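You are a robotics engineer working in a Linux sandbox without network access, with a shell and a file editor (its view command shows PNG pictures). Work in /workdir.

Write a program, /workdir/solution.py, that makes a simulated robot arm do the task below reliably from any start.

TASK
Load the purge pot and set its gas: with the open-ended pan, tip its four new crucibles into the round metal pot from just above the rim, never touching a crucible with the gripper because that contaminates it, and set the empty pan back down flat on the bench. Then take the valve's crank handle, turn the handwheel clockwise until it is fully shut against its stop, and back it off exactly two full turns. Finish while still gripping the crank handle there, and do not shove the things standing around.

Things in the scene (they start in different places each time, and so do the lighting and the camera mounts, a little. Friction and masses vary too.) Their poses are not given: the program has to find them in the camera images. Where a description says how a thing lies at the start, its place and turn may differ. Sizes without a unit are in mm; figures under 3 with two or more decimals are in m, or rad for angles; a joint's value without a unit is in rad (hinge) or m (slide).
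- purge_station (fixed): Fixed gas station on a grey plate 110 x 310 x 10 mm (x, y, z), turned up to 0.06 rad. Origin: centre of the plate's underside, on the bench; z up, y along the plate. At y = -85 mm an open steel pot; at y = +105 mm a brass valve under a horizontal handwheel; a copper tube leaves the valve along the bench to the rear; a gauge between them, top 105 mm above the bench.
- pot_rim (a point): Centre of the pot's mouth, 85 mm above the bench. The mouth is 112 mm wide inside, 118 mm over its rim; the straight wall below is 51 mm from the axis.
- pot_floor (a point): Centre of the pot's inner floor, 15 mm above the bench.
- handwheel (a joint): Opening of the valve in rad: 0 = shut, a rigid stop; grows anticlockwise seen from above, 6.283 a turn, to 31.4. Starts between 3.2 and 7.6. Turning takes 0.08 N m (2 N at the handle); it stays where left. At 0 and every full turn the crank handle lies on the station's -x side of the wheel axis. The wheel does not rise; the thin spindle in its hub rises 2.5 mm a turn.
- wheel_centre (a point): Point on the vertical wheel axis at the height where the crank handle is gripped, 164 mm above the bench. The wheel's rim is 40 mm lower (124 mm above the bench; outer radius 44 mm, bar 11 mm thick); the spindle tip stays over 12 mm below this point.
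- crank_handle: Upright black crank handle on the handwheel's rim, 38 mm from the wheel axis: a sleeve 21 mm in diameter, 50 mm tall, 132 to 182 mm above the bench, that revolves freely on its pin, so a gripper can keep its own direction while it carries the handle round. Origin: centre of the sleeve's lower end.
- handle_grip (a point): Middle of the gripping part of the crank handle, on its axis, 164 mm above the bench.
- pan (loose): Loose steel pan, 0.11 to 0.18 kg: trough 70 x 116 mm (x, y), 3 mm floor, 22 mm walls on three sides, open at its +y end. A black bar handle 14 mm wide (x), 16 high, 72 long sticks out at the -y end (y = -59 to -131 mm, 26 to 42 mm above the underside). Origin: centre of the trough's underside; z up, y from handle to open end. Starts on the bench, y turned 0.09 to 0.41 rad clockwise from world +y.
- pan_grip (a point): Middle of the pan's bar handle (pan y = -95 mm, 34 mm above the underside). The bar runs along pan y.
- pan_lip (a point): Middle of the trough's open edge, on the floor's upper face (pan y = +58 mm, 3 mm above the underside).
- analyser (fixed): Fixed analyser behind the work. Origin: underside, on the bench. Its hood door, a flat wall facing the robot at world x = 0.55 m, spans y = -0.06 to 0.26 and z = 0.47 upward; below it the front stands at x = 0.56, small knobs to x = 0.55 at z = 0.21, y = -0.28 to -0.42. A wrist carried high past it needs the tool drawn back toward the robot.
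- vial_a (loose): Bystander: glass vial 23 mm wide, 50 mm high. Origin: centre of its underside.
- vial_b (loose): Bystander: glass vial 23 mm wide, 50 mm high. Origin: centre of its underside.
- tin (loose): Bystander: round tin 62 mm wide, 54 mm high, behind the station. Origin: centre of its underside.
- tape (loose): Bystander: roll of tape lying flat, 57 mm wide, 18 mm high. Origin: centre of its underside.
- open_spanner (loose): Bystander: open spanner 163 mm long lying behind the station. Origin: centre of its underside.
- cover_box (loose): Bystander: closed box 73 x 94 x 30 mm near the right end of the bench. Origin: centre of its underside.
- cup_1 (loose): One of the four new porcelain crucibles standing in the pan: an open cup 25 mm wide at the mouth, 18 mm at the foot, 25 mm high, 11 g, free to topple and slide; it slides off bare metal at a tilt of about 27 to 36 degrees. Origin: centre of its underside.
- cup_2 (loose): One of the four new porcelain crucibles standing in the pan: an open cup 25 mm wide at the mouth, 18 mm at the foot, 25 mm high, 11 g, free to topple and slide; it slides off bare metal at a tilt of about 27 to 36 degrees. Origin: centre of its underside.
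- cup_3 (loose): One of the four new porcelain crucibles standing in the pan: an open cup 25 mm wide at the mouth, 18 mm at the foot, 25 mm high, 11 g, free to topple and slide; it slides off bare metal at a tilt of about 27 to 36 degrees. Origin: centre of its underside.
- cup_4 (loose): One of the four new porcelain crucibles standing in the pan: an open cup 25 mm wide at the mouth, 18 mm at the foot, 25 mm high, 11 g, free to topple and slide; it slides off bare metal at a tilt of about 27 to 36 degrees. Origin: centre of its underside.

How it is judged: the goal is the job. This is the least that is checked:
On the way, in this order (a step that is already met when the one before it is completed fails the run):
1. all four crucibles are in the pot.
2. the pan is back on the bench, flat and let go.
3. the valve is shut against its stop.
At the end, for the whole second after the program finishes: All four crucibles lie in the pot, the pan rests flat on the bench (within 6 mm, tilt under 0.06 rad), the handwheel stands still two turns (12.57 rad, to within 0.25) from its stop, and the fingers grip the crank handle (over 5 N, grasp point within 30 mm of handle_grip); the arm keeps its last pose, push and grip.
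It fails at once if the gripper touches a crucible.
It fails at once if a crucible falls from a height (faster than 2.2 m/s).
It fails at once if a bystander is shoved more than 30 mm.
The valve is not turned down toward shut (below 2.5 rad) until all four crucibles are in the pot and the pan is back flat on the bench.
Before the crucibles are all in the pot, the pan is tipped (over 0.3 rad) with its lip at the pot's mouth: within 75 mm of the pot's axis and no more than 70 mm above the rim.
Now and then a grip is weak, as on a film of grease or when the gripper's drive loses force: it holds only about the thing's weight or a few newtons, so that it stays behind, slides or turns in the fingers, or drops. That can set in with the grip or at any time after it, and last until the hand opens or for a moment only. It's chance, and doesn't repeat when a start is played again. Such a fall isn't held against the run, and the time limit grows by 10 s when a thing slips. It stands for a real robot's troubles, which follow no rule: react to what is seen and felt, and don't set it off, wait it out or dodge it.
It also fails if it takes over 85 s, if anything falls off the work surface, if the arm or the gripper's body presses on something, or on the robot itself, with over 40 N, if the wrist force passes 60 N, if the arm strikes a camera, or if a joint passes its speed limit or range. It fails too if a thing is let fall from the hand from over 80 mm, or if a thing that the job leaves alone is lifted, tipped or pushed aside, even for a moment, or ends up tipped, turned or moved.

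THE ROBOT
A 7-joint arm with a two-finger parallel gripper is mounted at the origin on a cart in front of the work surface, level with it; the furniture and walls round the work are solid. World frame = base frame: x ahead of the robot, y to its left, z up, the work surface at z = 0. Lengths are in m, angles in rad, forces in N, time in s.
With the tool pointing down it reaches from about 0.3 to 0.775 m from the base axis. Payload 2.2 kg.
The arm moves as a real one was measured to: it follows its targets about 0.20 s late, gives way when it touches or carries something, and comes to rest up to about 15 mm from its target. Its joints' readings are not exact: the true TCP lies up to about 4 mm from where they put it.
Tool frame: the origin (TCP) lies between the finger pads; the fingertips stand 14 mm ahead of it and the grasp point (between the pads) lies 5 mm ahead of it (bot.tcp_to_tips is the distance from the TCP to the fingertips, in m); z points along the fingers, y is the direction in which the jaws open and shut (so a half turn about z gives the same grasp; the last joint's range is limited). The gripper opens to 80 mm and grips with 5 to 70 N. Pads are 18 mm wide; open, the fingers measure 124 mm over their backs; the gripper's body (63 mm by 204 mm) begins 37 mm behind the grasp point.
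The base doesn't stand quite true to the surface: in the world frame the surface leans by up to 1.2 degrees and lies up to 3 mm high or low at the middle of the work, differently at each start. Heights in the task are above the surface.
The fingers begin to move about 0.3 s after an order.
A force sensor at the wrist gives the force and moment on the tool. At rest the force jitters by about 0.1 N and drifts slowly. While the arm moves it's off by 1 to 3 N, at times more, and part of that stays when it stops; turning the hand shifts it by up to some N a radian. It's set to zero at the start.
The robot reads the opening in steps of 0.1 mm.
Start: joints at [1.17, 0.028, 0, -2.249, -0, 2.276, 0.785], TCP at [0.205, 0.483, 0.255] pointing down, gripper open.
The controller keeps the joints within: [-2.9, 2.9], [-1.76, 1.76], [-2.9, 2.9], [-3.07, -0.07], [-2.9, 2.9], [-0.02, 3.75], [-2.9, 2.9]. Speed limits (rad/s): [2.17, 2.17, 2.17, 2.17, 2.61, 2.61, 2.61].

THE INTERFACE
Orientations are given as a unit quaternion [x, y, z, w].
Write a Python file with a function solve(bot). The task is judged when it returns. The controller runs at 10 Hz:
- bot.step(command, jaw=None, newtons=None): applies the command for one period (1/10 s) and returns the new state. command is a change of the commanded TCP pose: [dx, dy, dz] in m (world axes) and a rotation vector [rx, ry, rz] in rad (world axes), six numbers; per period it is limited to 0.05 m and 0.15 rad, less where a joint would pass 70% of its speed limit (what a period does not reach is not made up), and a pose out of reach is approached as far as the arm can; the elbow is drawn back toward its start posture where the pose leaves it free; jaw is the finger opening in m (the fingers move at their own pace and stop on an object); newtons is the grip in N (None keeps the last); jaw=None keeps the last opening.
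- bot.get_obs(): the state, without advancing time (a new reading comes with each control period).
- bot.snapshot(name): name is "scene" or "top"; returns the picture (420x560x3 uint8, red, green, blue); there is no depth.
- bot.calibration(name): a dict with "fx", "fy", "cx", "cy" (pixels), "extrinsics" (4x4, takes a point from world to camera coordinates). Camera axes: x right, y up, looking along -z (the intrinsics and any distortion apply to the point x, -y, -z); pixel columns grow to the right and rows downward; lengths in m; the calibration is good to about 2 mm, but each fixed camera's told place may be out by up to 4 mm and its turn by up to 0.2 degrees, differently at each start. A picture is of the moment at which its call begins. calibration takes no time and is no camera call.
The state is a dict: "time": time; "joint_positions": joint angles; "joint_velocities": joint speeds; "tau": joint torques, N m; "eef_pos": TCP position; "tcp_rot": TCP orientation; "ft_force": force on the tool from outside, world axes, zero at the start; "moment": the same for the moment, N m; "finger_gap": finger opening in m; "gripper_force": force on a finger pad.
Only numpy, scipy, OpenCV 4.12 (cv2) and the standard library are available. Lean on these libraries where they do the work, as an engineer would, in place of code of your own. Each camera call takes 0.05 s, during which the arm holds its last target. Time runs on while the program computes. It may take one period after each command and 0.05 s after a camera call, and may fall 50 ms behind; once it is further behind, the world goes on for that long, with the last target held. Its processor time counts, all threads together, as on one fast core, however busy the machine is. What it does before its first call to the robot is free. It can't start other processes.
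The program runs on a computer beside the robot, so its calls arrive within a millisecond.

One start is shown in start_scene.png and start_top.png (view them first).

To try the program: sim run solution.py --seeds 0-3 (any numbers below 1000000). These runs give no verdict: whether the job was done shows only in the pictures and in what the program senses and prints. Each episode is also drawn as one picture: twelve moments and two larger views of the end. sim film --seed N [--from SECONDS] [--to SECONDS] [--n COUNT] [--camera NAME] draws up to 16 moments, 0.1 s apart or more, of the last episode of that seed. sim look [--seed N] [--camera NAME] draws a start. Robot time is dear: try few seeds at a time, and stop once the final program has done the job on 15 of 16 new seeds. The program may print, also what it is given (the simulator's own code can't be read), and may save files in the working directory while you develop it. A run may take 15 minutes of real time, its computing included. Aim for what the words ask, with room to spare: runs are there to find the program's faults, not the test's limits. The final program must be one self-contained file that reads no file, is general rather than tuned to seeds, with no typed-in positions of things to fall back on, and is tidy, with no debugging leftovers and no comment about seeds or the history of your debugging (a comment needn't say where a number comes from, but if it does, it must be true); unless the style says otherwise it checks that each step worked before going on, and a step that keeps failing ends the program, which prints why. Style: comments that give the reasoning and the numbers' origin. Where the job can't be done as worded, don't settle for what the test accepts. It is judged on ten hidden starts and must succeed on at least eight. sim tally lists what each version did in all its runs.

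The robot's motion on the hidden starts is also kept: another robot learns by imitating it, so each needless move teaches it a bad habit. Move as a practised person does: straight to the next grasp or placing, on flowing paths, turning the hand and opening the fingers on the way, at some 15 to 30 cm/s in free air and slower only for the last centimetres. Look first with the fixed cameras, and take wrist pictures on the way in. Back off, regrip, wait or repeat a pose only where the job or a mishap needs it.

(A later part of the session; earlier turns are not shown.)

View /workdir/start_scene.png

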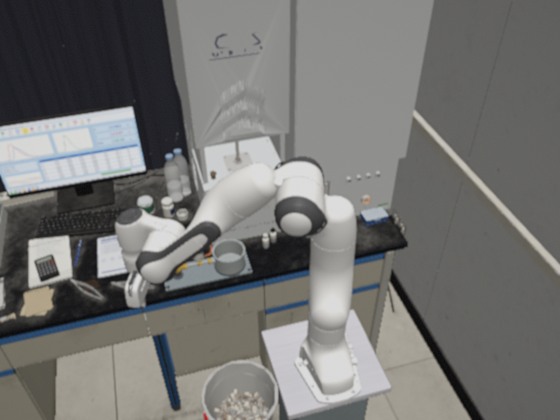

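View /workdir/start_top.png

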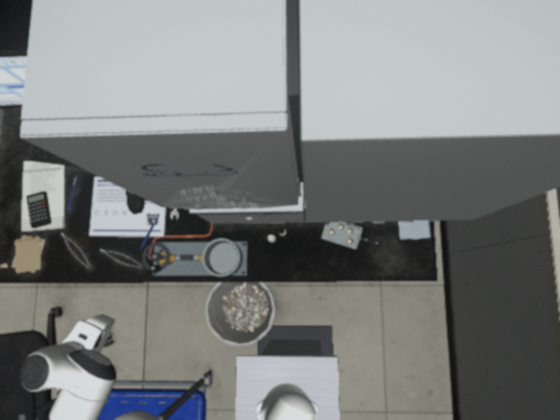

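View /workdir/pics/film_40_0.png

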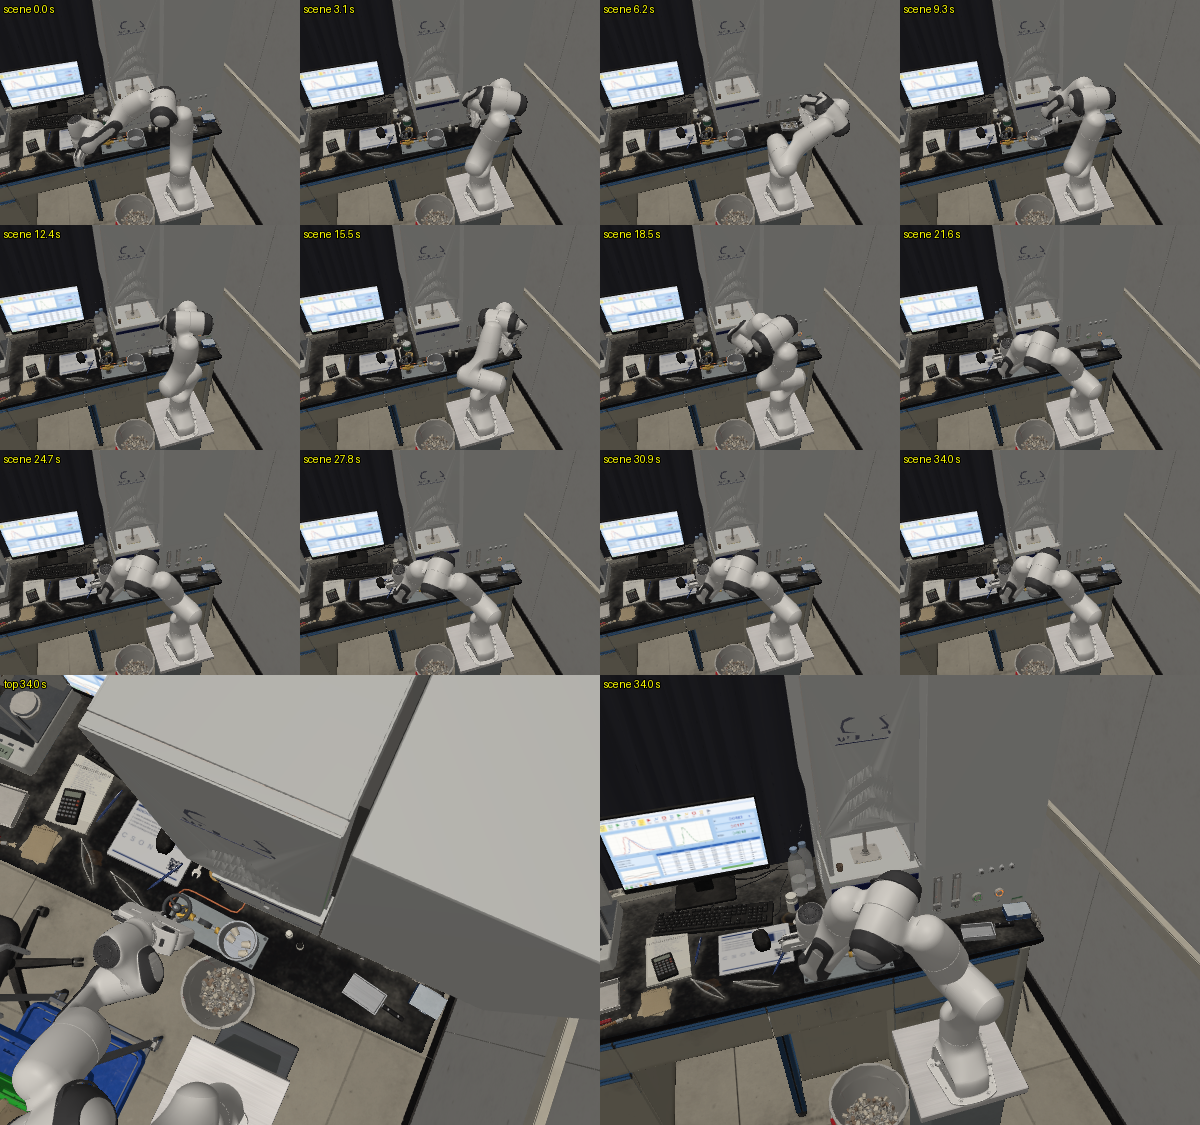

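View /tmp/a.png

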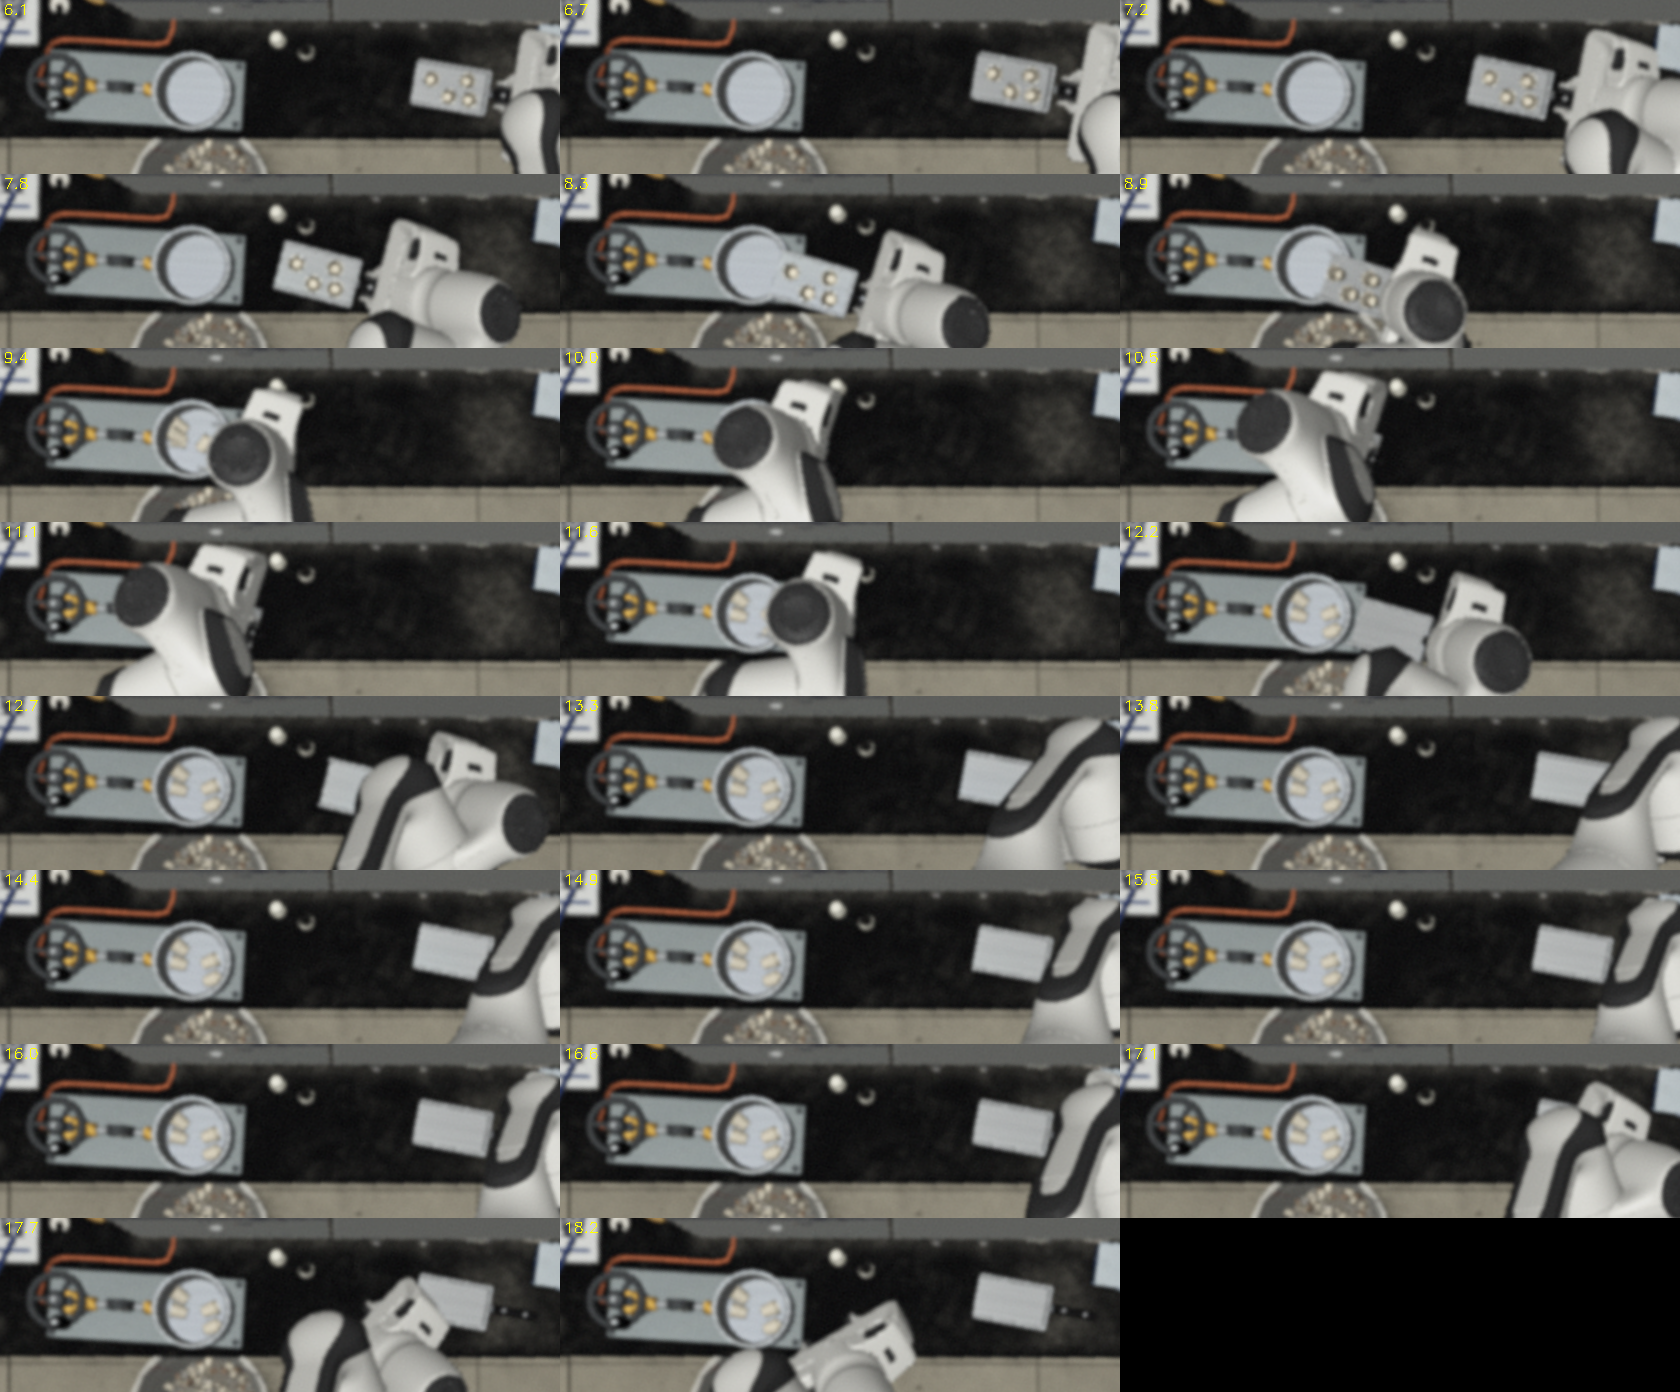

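```bash
cd /workdir; cat > kin.py <<'E'
import numpy as np
from scipy.spatial.transform import Rotation as Rot
A=[0,0,0,.0825,-.0825,0,.088]; D=[.333,0,.316,0,.384,0,0]; AL=np.array([0,-1,1,1,-1,1,1])*np.pi/2
Q0=np.array([1.17,.028,0,-2.249,0,2.276,.785]); VM=np.array([2.17]*4+[2.61]*3)
def fk(q):
    T=np.eye(4); fr=[]
    for a,d,al,t in zip(A,D,AL,q):
        ca,sa,c,s=np.cos(al),np.sin(al),np.cos(t),np.sin(t)
        T=T@np.array([[c,-s,0,a],[s*ca,c*ca,-sa,-d*sa],[s*sa,c*sa,ca,d*ca],[0,0,0,1]]); fr.append(T)
    p=T[:3,3]+T[:3,2]*.2104; R=T[:3,:3]@Rot.from_euler('z',-np.pi/4).as_matrix()
    J=np.array([np.r_[np.cross(f[:3,2],p-f[:3,3]),f[:3,2]] for f in fr]).T
    return p,R,J,fr
def ik(q,p,R,k,cap):
    q=q.copy(); J=fk(q)[2]; n=(np.eye(7)-np.linalg.pinv(J)@J)@(Q0-q)*k; n*=min(1,cap/(abs(n).max()+1e-12)); q+=n
    for _ in range(3):
        a,B,J,_=fk(q); q+=np.linalg.pinv(J)@np.r_[p-a,Rot.from_matrix(R@B.T).as_rotvec()]
    return q
E
python3 -c "
from kin import *; import pickle
np.set_printoptions(precision=2,suppress=True,linewidth=200)
log,_=pickle.load(open('t1.pkl','rb')); print(fk(log[50][0]['joint_positions'])[0]*1e3,log[50][0]['eef_pos']*1e3)
for k in (.02,.05,.1,.15,.2,.3):
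 for cap in (.02,.03,.05,1):
  q=Q0; e=[]
  for i,(o,p,Q) in enumerate(log[:-2]):
    q=ik(q,p,Rot.from_quat(Q).as_matrix(),k,cap); e.append(q-log[i+2][0]['joint_positions'])
  print(k,cap,np.sqrt(np.mean(np.square(e))).round(3),end=' | ')
 print()
log,_=pickle.load(open('logs/0.pkl','rb'))
for o,p,j,n in log[20:46:2]+log[46::14]: print('%.1f'%o['time'],o['joint_positions'],o['joint_velocities']/VM)
"
```

```text
[ 419.09 -293.48  110.97] [ 418.6  -295.07  115.47]
0.02 0.02 0.659 | 0.02 0.03 0.659 | 0.02 0.05 0.659 | 0.02 1 0.659 | 
0.05 0.02 0.656 | 0.05 0.03 0.657 | 0.05 0.05 0.657 | 0.05 1 0.657 | 
0.1 0.02 0.648 | 0.1 0.03 0.647 | 0.1 0.05 0.649 | 0.1 1 0.649 | 
0.15 0.02 0.645 | 0.15 0.03 0.643 | 0.15 0.05 0.645 | 0.15 1 0.646 | 
0.2 0.02 0.643 | 0.2 0.03 0.641 | 0.2 0.05 0.642 | 0.2 1 0.644 | 
0.3 0.02 0.641 | 0.3 0.03 0.639 | 0.3 0.05 0.639 | 0.3 1 0.642 | 
2.4 [ 0.7  -0.51 -0.7  -2.84 -0.1   2.53 -0.38] [-0.07 -0.   -0.27  0.01 -0.    0.01 -0.28]
2.6 [ 0.69 -0.5  -0.82 -2.82 -0.1   2.53 -0.52] [-0.    0.08 -0.26  0.09  0.04  0.   -0.29]
2.8 [ 0.71 -0.43 -0.96 -2.76 -0.01  2.53 -0.73] [ 0.13  0.22 -0.41  0.18  0.27 -0.   -0.49]
3.1 [ 0.84 -0.29 -1.2  -2.65  0.19  2.51 -1.03] [ 0.4   0.27 -0.53  0.19  0.34 -0.08 -0.43]
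3.3 [ 1.08 -0.2  -1.47 -2.59  0.29  2.48 -1.17] [ 0.63  0.13 -0.66  0.13  0.02 -0.02 -0.1 ]
3.5 [ 1.38 -0.19 -1.82 -2.5   0.25  2.47 -1.2 ] [ 0.33 -0.1  -0.49  0.19 -0.18 -0.06 -0.  ]
3.7 [ 1.48 -0.3  -2.03 -2.38  0.09  2.41 -1.2 ] [ 0.15 -0.39 -0.44  0.34 -0.33 -0.17 -0.  ]
3.9 [ 1.52 -0.51 -2.18 -2.21 -0.05  2.31 -1.23] [ 0.06 -0.54 -0.27  0.42 -0.22 -0.16 -0.07]
4.2 [ 1.55 -0.76 -2.27 -2.04 -0.16  2.26 -1.25] [ 0.07 -0.35 -0.08  0.21 -0.15 -0.01  0.  ]
4.4 [ 1.58 -0.86 -2.28 -1.98 -0.23  2.26 -1.24] [ 0.05 -0.12 -0.    0.09 -0.11 -0.    0.03]
4.6 [ 1.59 -0.89 -2.29 -1.94 -0.29  2.26 -1.22] [-0.   -0.03 -0.02  0.04 -0.05 -0.    0.02]
4.8 [ 1.59 -0.91 -2.3  -1.93 -0.32  2.26 -1.2 ] [-0.   -0.07 -0.02  0.02 -0.05 -0.    0.02]
5.0 [ 1.59 -0.94 -2.3  -1.92 -0.34  2.26 -1.19] [-0.   -0.05  0.    0.02 -0.04 -0.    0.02]
5.3 [ 1.59 -0.96 -2.3  -1.91 -0.36  2.26 -1.18] [-0.02 -0.01  0.03  0.01 -0.03  0.    0.02]
6.8 [ 1.39 -0.96 -2.04 -1.95 -0.35  2.08 -1.1 ] [-0.09  0.05  0.1  -0.18  0.01  0.02  0.07]
8.3 [ 1.22 -0.54 -1.57 -2.73 -0.12  2.69 -0.72] [-0.06  0.15  0.27 -0.08  0.08  0.05  0.12]
9.9 [ 0.65 -0.18 -0.54 -2.58 -0.33  2.32 -0.13] [-0.08  0.05  0.17  0.07 -0.05 -0.11  0.09]
11.4 [ 0.45 -0.12 -0.3  -2.51 -0.32  2.26 -0.11] [-0.1  -0.04 -0.07 -0.13  0.24  0.24 -0.28]
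13.0 [-0.    0.31 -0.65 -2.21  0.69  2.14 -1.69] [-0.34  0.32  0.14  0.34  0.06 -0.2  -0.18]
14.5 [-0.55  0.69 -0.21 -1.88  0.7   2.14 -1.85] [-0.06  0.    0.06 -0.   -0.03  0.01 -0.  ]
16.0 [-0.72  0.67 -0.03 -1.88  0.54  2.2  -1.76] [-0.04 -0.08  0.04 -0.03 -0.05  0.    0.05]
17.6 [-0.56 -0.05  0.2  -2.61  0.91  2.52 -1.22] [ 0.17 -0.2   0.1  -0.21  0.24  0.17  0.2 ]
19.1 [-0.47 -0.41  1.15 -2.78  0.86  3.01  0.57] [-0.3  -0.2   0.47  0.15 -0.22 -0.15  0.58]
20.7 [-1.19 -0.5   1.98 -2.49  0.49  3.01  1.22] [-0.04  0.01  0.03  0.01 -0.04  0.01  0.03]
22.2 [-1.28 -0.5   2.08 -2.4   0.36  2.98  1.36] [-0.12 -0.04  0.1   0.13 -0.   -0.05 -0.  ]
23.7 [-1.45 -0.49  2.13 -2.39  0.36  3.03  1.25] [ 0.22  0.04 -0.16 -0.15  0.    0.02  0.  ]
25.3 [-1.23 -0.47  2.03 -2.46  0.31  3.01  1.39] [ 0.    0.   -0.   -0.   -0.02 -0.    0.01]
26.8 [-1.6  -0.49  2.25 -2.29  0.23  2.99  1.33] [ 0.01 -0.07  0.03  0.1   0.02 -0.04  0.03]
28.4 [-1.28 -0.42  2.04 -2.48  0.25  3.03  1.41] [-0.1   0.1   0.03 -0.04 -0.03  0.   -0.06]
29.9 [-1.41 -0.53  2.17 -2.29  0.27  2.95  1.42] [ 0.17 -0.   -0.11 -0.08  0.01  0.    0.04]
31.4 [-1.25 -0.45  2.04 -2.46  0.24  3.01  1.45] [-0.    0.01 -0.01 -0.02 -0.02  0.01 -0.  ]
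```

```bash
cd /workdir; python3 -c "
from kin import *; import pickle
np.set_printoptions(precision=3,suppress=True,linewidth=200)
log,_=pickle.load(open('t1.pkl','rb'))
for i in (0,50,100):
  o=log[i][0]; p,R,_,_=fk(o['joint_positions']); print(R.T@(o['eef_pos']-p),(Rot.from_matrix(R).inv()*Rot.from_quat(o['tcp_rot'])).as_rotvec())
"
```

```text
[-0.    -0.    -0.005] [ 0. -0.  0.]
[ 0.    -0.    -0.005] [-0.  0.  0.]
[ 0.    -0.    -0.005] [0. 0. 0.]
```

```bash
cd /workdir; sed -i 's/\.2104/.2054/' kin.py; python3 -c "
from kin import *; import pickle
np.set_printoptions(precision=3,suppress=True,linewidth=200)
for f in ('t1.pkl','logs/0.pkl'):
 log=pickle.load(open(f,'rb'))[0]; q=np.array([l[0]['joint_positions'] for l in log])
 for i in range(5,len(q)-5,7):
  J=fk(q[i])[2]; n=np.linalg.svd(J)[2][-1]; n*=np.sign(n[0]); print(i,'%.3f %.3f'%(n@(q[i+2]-q[i-2])/4,n@(Q0-q[i])),q[i],n)
" | head -64
```

```text
5 -0.000 -0.005 [ 1.152 -0.009 -0.026 -2.305  0.     2.276  0.75 ] [ 0.707 -0.    -0.707 -0.    -0.008  0.     0.006]
12 -0.009 0.044 [ 0.989 -0.346 -0.168 -2.642 -0.071  2.276  0.477] [ 0.651 -0.036 -0.659  0.004 -0.296 -0.015  0.228]
19 -0.014 0.113 [ 0.652 -0.646 -0.388 -2.824 -0.277  2.187  0.059] [ 0.561 -0.13  -0.583  0.024 -0.443 -0.098  0.35 ]
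26 -0.015 0.211 [ 0.455 -0.675 -0.476 -2.825 -0.338  2.177 -0.2  ] [ 0.549 -0.166 -0.566  0.03  -0.454 -0.125  0.358]
33 -0.040 0.303 [ 0.333 -0.528 -0.657 -2.806 -0.286  2.366 -0.534] [ 0.518 -0.192 -0.574  0.025 -0.48  -0.091  0.355]
40 -0.026 -0.351 [ 0.36   0.074 -0.953 -2.493  0.56   2.399 -1.5  ] [ 0.698  0.077 -0.695  0.012  0.12  -0.046 -0.084]
47 -0.036 -0.471 [-0.052  0.387 -0.644 -2.228  0.728  2.263 -1.703] [ 0.616  0.184 -0.639  0.036  0.323 -0.178 -0.204]
54 -0.035 -0.131 [-0.235  0.376 -0.462 -2.212  0.681  2.279 -1.695] [ 0.637  0.124 -0.654  0.032  0.3   -0.151 -0.192]
61 -0.031 0.109 [-0.372  0.367 -0.32  -2.212  0.627  2.311 -1.662] [ 0.647  0.084 -0.658  0.03   0.294 -0.132 -0.191]
68 -0.020 0.291 [-0.475  0.36  -0.208 -2.211  0.581  2.33  -1.624] [ 0.652  0.055 -0.66   0.028  0.291 -0.118 -0.192]
75 -0.014 0.428 [-0.556  0.353 -0.123 -2.211  0.549  2.342 -1.593] [ 0.655  0.034 -0.661  0.027  0.29  -0.109 -0.192]
82 -0.004 0.960 [-0.505  0.123  0.024 -2.489  0.59   2.479 -1.345] [ 0.703  0.001 -0.695  0.012  0.119 -0.045 -0.082]
89 0.011 1.498 [-0.263 -0.232  0.22  -2.801  0.757  2.618 -0.879] [ 0.659  0.025 -0.687 -0.028 -0.234  0.103  0.162]
96 0.001 1.562 [-0.176 -0.349  0.296 -2.872  0.786  2.646 -0.675] [ 0.611  0.049 -0.655 -0.042 -0.341  0.15   0.234]
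103 0.009 1.547 [-0.165 -0.349  0.288 -2.873  0.784  2.651 -0.66 ] [ 0.61   0.047 -0.655 -0.042 -0.343  0.15   0.235]
110 0.022 1.542 [-0.265 -0.36   0.438 -2.775  0.334  2.475 -0.209] [ 0.597  0.091 -0.644 -0.022 -0.375  0.075  0.271]
117 0.021 1.444 [-0.271 -0.232  0.522 -2.509 -0.081  2.063  0.179] [ 0.686  0.091 -0.678  0.003 -0.191 -0.014  0.159]
124 0.022 1.284 [-0.165 -0.118  0.455 -2.389 -0.184  1.915  0.283] [ 0.707  0.042 -0.697  0.004 -0.085 -0.016  0.074]
131 0.015 1.144 [-0.066 -0.113  0.362 -2.387 -0.193  1.912  0.306] [ 0.708  0.031 -0.698  0.003 -0.078 -0.015  0.068]
138 0.022 1.013 [ 0.081 -0.11   0.346 -2.379 -0.09   2.064  0.682] [ 0.707  0.028 -0.698  0.002 -0.088 -0.007  0.071]
145 0.018 0.885 [ 0.251 -0.059  0.376 -2.379 -0.08   2.388  1.32 ] [ 0.705  0.017 -0.704  0.001 -0.065 -0.003  0.047]
152 0.017 0.803 [ 0.352 -0.012  0.333 -2.354 -0.178  2.472  1.596] [ 0.707  0.003 -0.707  0.    -0.015 -0.002  0.01 ]
159 0.011 0.698 [ 0.421 -0.012  0.252 -2.354 -0.178  2.472  1.597] [ 0.707  0.002 -0.707  0.    -0.014 -0.001  0.01 ]
166 0.008 0.642 [ 0.425  0.005  0.158 -2.335 -0.178  2.486  1.521] [ 0.707 -0.001 -0.707 -0.     0.005  0.001 -0.004]
173 0.009 0.666 [ 0.476  0.135  0.123 -2.176 -0.178  2.476  1.511] [ 0.691 -0.013 -0.699 -0.005  0.15   0.015 -0.103]
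180 0.007 0.622 [ 0.572  0.171  0.114 -2.127 -0.19   2.448  1.595] [ 0.682 -0.015 -0.696 -0.006  0.183  0.02  -0.124]
187 0.005 0.520 [ 0.616  0.082  0.091 -2.246 -0.192  2.448  1.627] [ 0.701 -0.006 -0.705 -0.003  0.089  0.01  -0.062]
194 0.003 0.418 [ 0.608  0.009  0.019 -2.338 -0.192  2.479  1.57 ] [ 0.707 -0.    -0.707 -0.     0.01   0.001 -0.007]
5 -0.001 -0.003 [ 1.129 -0.045 -0.05  -2.362 -0.     2.33   0.691] [ 0.707 -0.002 -0.705  0.    -0.044 -0.     0.032]
12 -0.008 0.084 [ 0.941 -0.396 -0.25  -2.743 -0.037  2.468  0.294] [ 0.591 -0.057 -0.633  0.003 -0.401 -0.009  0.292]
19 -0.005 0.142 [ 0.725 -0.511 -0.599 -2.841 -0.098  2.517 -0.244] [ 0.477 -0.156 -0.564  0.009 -0.533 -0.028  0.38 ]
26 -0.012 0.306 [ 0.836 -0.294 -1.2   -2.654  0.189  2.512 -1.031] [ 0.402 -0.315 -0.477 -0.02  -0.577  0.062  0.418]
33 -0.018 -1.822 [ 1.508 -0.392 -2.114 -2.302  0.012  2.358 -1.209] [ 0.498  0.315 -0.487  0.001  0.523 -0.004 -0.377]
40 -0.020 -1.405 [ 1.594 -0.891 -2.289 -1.944 -0.288  2.26  -1.216] [ 0.382  0.35  -0.416 -0.032  0.619  0.118 -0.401]
47 -0.012 -1.255 [ 1.581 -0.958 -2.291 -1.912 -0.369  2.26  -1.175] [ 0.369  0.356 -0.406 -0.04   0.626  0.152 -0.395]
54 -0.023 -1.095 [ 1.518 -0.976 -2.217 -1.907 -0.399  2.201 -1.152] [ 0.344  0.393 -0.401 -0.043  0.62   0.17  -0.39 ]
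61 -0.009 -0.810 [ 1.369 -0.95  -2.019 -1.994 -0.35   2.103 -1.083] [ 0.272  0.479 -0.349 -0.039  0.613  0.163 -0.414]
68 0.020 -0.499 [ 1.238 -0.729 -1.822 -2.48  -0.284  2.456 -0.882] [ 0.159  0.448 -0.084 -0.037  0.703  0.122 -0.506]
75 -0.024 0.216 [ 1.183 -0.482 -1.461 -2.747 -0.1    2.7   -0.664] [ 0.083 -0.312 -0.232  0.013 -0.747 -0.032  0.531]
82 -0.038 -0.136 [ 0.794 -0.226 -0.803 -2.672 -0.233  2.502 -0.286] [ 0.618 -0.138 -0.657  0.014 -0.329 -0.044  0.239]
89 -0.029 0.067 [ 0.633 -0.173 -0.505 -2.559 -0.341  2.292 -0.104] [ 0.687 -0.062 -0.691  0.011 -0.169 -0.042  0.127]
96 -0.020 0.226 [ 0.537 -0.116 -0.34  -2.48  -0.375  2.185 -0.035] [ 0.703 -0.027 -0.7    0.007 -0.096 -0.029  0.073]
103 -0.011 0.352 [ 0.426 -0.134 -0.328 -2.544 -0.237  2.336 -0.203] [ 0.695 -0.03  -0.699  0.006 -0.132 -0.022  0.098]
110 -0.022 0.382 [ 0.383 -0.138 -0.68  -2.652  0.429  2.513 -1.159] [ 0.673 -0.08  -0.694 -0.015 -0.195  0.049  0.14 ]
117 -0.038 -0.382 [-0.073  0.375 -0.617 -2.14   0.698  2.096 -1.731] [ 0.623  0.17  -0.665  0.032  0.284 -0.164 -0.181]
124 -0.036 -0.333 [-0.417  0.644 -0.356 -1.891  0.715  2.051 -1.84 ] [ 0.569  0.136 -0.637  0.041  0.394 -0.214 -0.221]
131 -0.026 -0.154 [-0.565  0.689 -0.197 -1.88   0.689  2.148 -1.848] [ 0.568  0.081 -0.621  0.043  0.427 -0.209 -0.238]
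138 -0.023 -0.009 [-0.653  0.688 -0.099 -1.877  0.608  2.176 -1.801] [ 0.57   0.044 -0.616  0.041  0.439 -0.186 -0.254]
145 -0.017 0.184 [-0.727  0.632 -0.025 -1.893  0.526  2.185 -1.74 ] [ 0.581  0.016 -0.626  0.036  0.423 -0.155 -0.255]
152 -0.007 0.929 [-0.731  0.252  0.063 -2.223  0.568  2.204 -1.511] [ 0.679 -0.007 -0.693  0.018  0.189 -0.083 -0.128]
159 0.016 1.495 [-0.52  -0.096  0.221 -2.654  0.972  2.565 -1.163] [ 0.703  0.012 -0.704 -0.01  -0.076  0.052  0.049]
166 0.006 1.660 [-0.178 -0.267  0.532 -2.815  1.227  2.977 -0.436] [ 0.649  0.085 -0.659 -0.043 -0.271  0.17   0.181]
173 0.044 1.344 [-0.529 -0.453  1.253 -2.743  0.801  2.963  0.724] [ 0.242  0.236 -0.324 -0.092 -0.695  0.186  0.506]
180 -0.029 -0.185 [-0.931 -0.563  1.739 -2.528  0.557  2.897  1.188] [ 0.055 -0.286  0.026  0.075  0.762 -0.15  -0.553]
187 -0.014 0.301 [-1.196 -0.497  1.984 -2.485  0.482  3.007  1.232] [ 0.144 -0.199 -0.043  0.069  0.767 -0.1   -0.578]
194 -0.015 0.387 [-1.209 -0.482  1.994 -2.485  0.407  3.014  1.296] [ 0.146 -0.185 -0.038  0.06   0.77  -0.081 -0.583]
201 -0.008 0.800 [-1.307 -0.507  2.105 -2.37   0.364  2.97   1.359] [ 0.213 -0.199 -0.127  0.053  0.755 -0.08  -0.565]
208 0.003 1.099 [-1.543 -0.546  2.23  -2.242  0.364  2.952  1.288] [ 0.261 -0.194 -0.197  0.052  0.739 -0.083 -0.547]
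215 0.002 0.542 [-1.385 -0.477  2.078 -2.438  0.364  3.033  1.258] [ 0.169 -0.167 -0.064  0.054  0.767 -0.069 -0.586]
222 -0.011 0.479 [-1.223 -0.464  2.014 -2.484  0.34   3.03   1.361] [ 0.148 -0.169 -0.035  0.051  0.772 -0.064 -0.588]
229 -0.007 0.586 [-1.232 -0.467  2.027 -2.465  0.309  3.013  1.393] [ 0.164 -0.175 -0.053  0.046  0.77  -0.061 -0.584]
236 -0.012 0.858 [-1.423 -0.382  2.104 -2.477  0.229  3.04   1.35 ] [ 0.207 -0.147 -0.089  0.034  0.764 -0.041 -0.584]
243 0.007 1.214 [-1.596 -0.505  2.253 -2.273  0.239  2.98   1.343] [ 0.262 -0.168 -0.182  0.035  0.744 -0.05  -0.56 ]
250 0.004 0.870 [-1.31  -0.528  2.098 -2.353  0.265  2.962  1.448] [ 0.207 -0.197 -0.118  0.039  0.76  -0.059 -0.568]
```

```bash
cd /workdir; cat >> kin.py <<'E'
def ik(q,p,R,w,cap=1):
    q=q.copy(); J=fk(q)[2]; n=(np.eye(7)-np.linalg.pinv(J)@J)@(w*(Q0-q)); n*=min(1,cap/(abs(n).max()+1e-12)); q+=n
    for _ in range(2):
        a,B,J,_=fk(q); q+=np.linalg.pinv(J)@np.r_[p-a,Rot.from_matrix(R@B.T).as_rotvec()]
    return q
E
python3 -c "
from kin import *; import pickle
np.set_printoptions(precision=3,suppress=True,linewidth=200)
X=[];Y=[]
for f in ('t1.pkl','logs/0.pkl'):
 log=pickle.load(open(f,'rb'))[0]; q=np.array([l[0]['joint_positions'] for l in log])
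 for i in range(5,min(190,len(q)-5)):
  J=fk(q[i])[2]; n=np.linalg.svd(J)[2][-1]; X.append(n*(Q0-q[i])); Y.append(n@(q[i+2]-q[i-2])/4)
w=np.linalg.lstsq(X,Y,rcond=None)[0]; print(w,np.std(Y-X@w),np.std(Y))
log,_=pickle.load(open('t1.pkl','rb'))
for w in [w]+[np.array([0,0,k,0,0,0,0]) for k in (.05,.08,.1,.12,.15)]+[np.array([0,k,k,k,k,k,0]) for k in (.05,.1)]:
  q=Q0; e=[]
  for i,(o,p,Q) in enumerate(log[:-2]):
    q=ik(q,p,Rot.from_quat(Q).as_matrix(),w); e.append(q-log[i+2][0]['joint_positions'])
  print(w,np.sqrt(np.mean(np.square(e))).round(3))
"
```

```text
[-0.001 -0.019  0.052  0.522  0.088  0.084 -0.019] 0.011876374625054916 0.022689511205424503
[-0.001 -0.019  0.052  0.522  0.088  0.084 -0.019] 0.05
[0.   0.   0.05 0.   0.   0.   0.  ] 0.108
[0.   0.   0.08 0.   0.   0.   0.  ] 0.046
[0.  0.  0.1 0.  0.  0.  0. ] 0.052
[0.   0.   0.12 0.   0.   0.   0.  ] 0.071
[0.   0.   0.15 0.   0.   0.   0.  ] 0.097
[0.   0.05 0.05 0.05 0.05 0.05 0.  ] 0.044
[0.  0.1 0.1 0.1 0.1 0.1 0. ] 0.1
```

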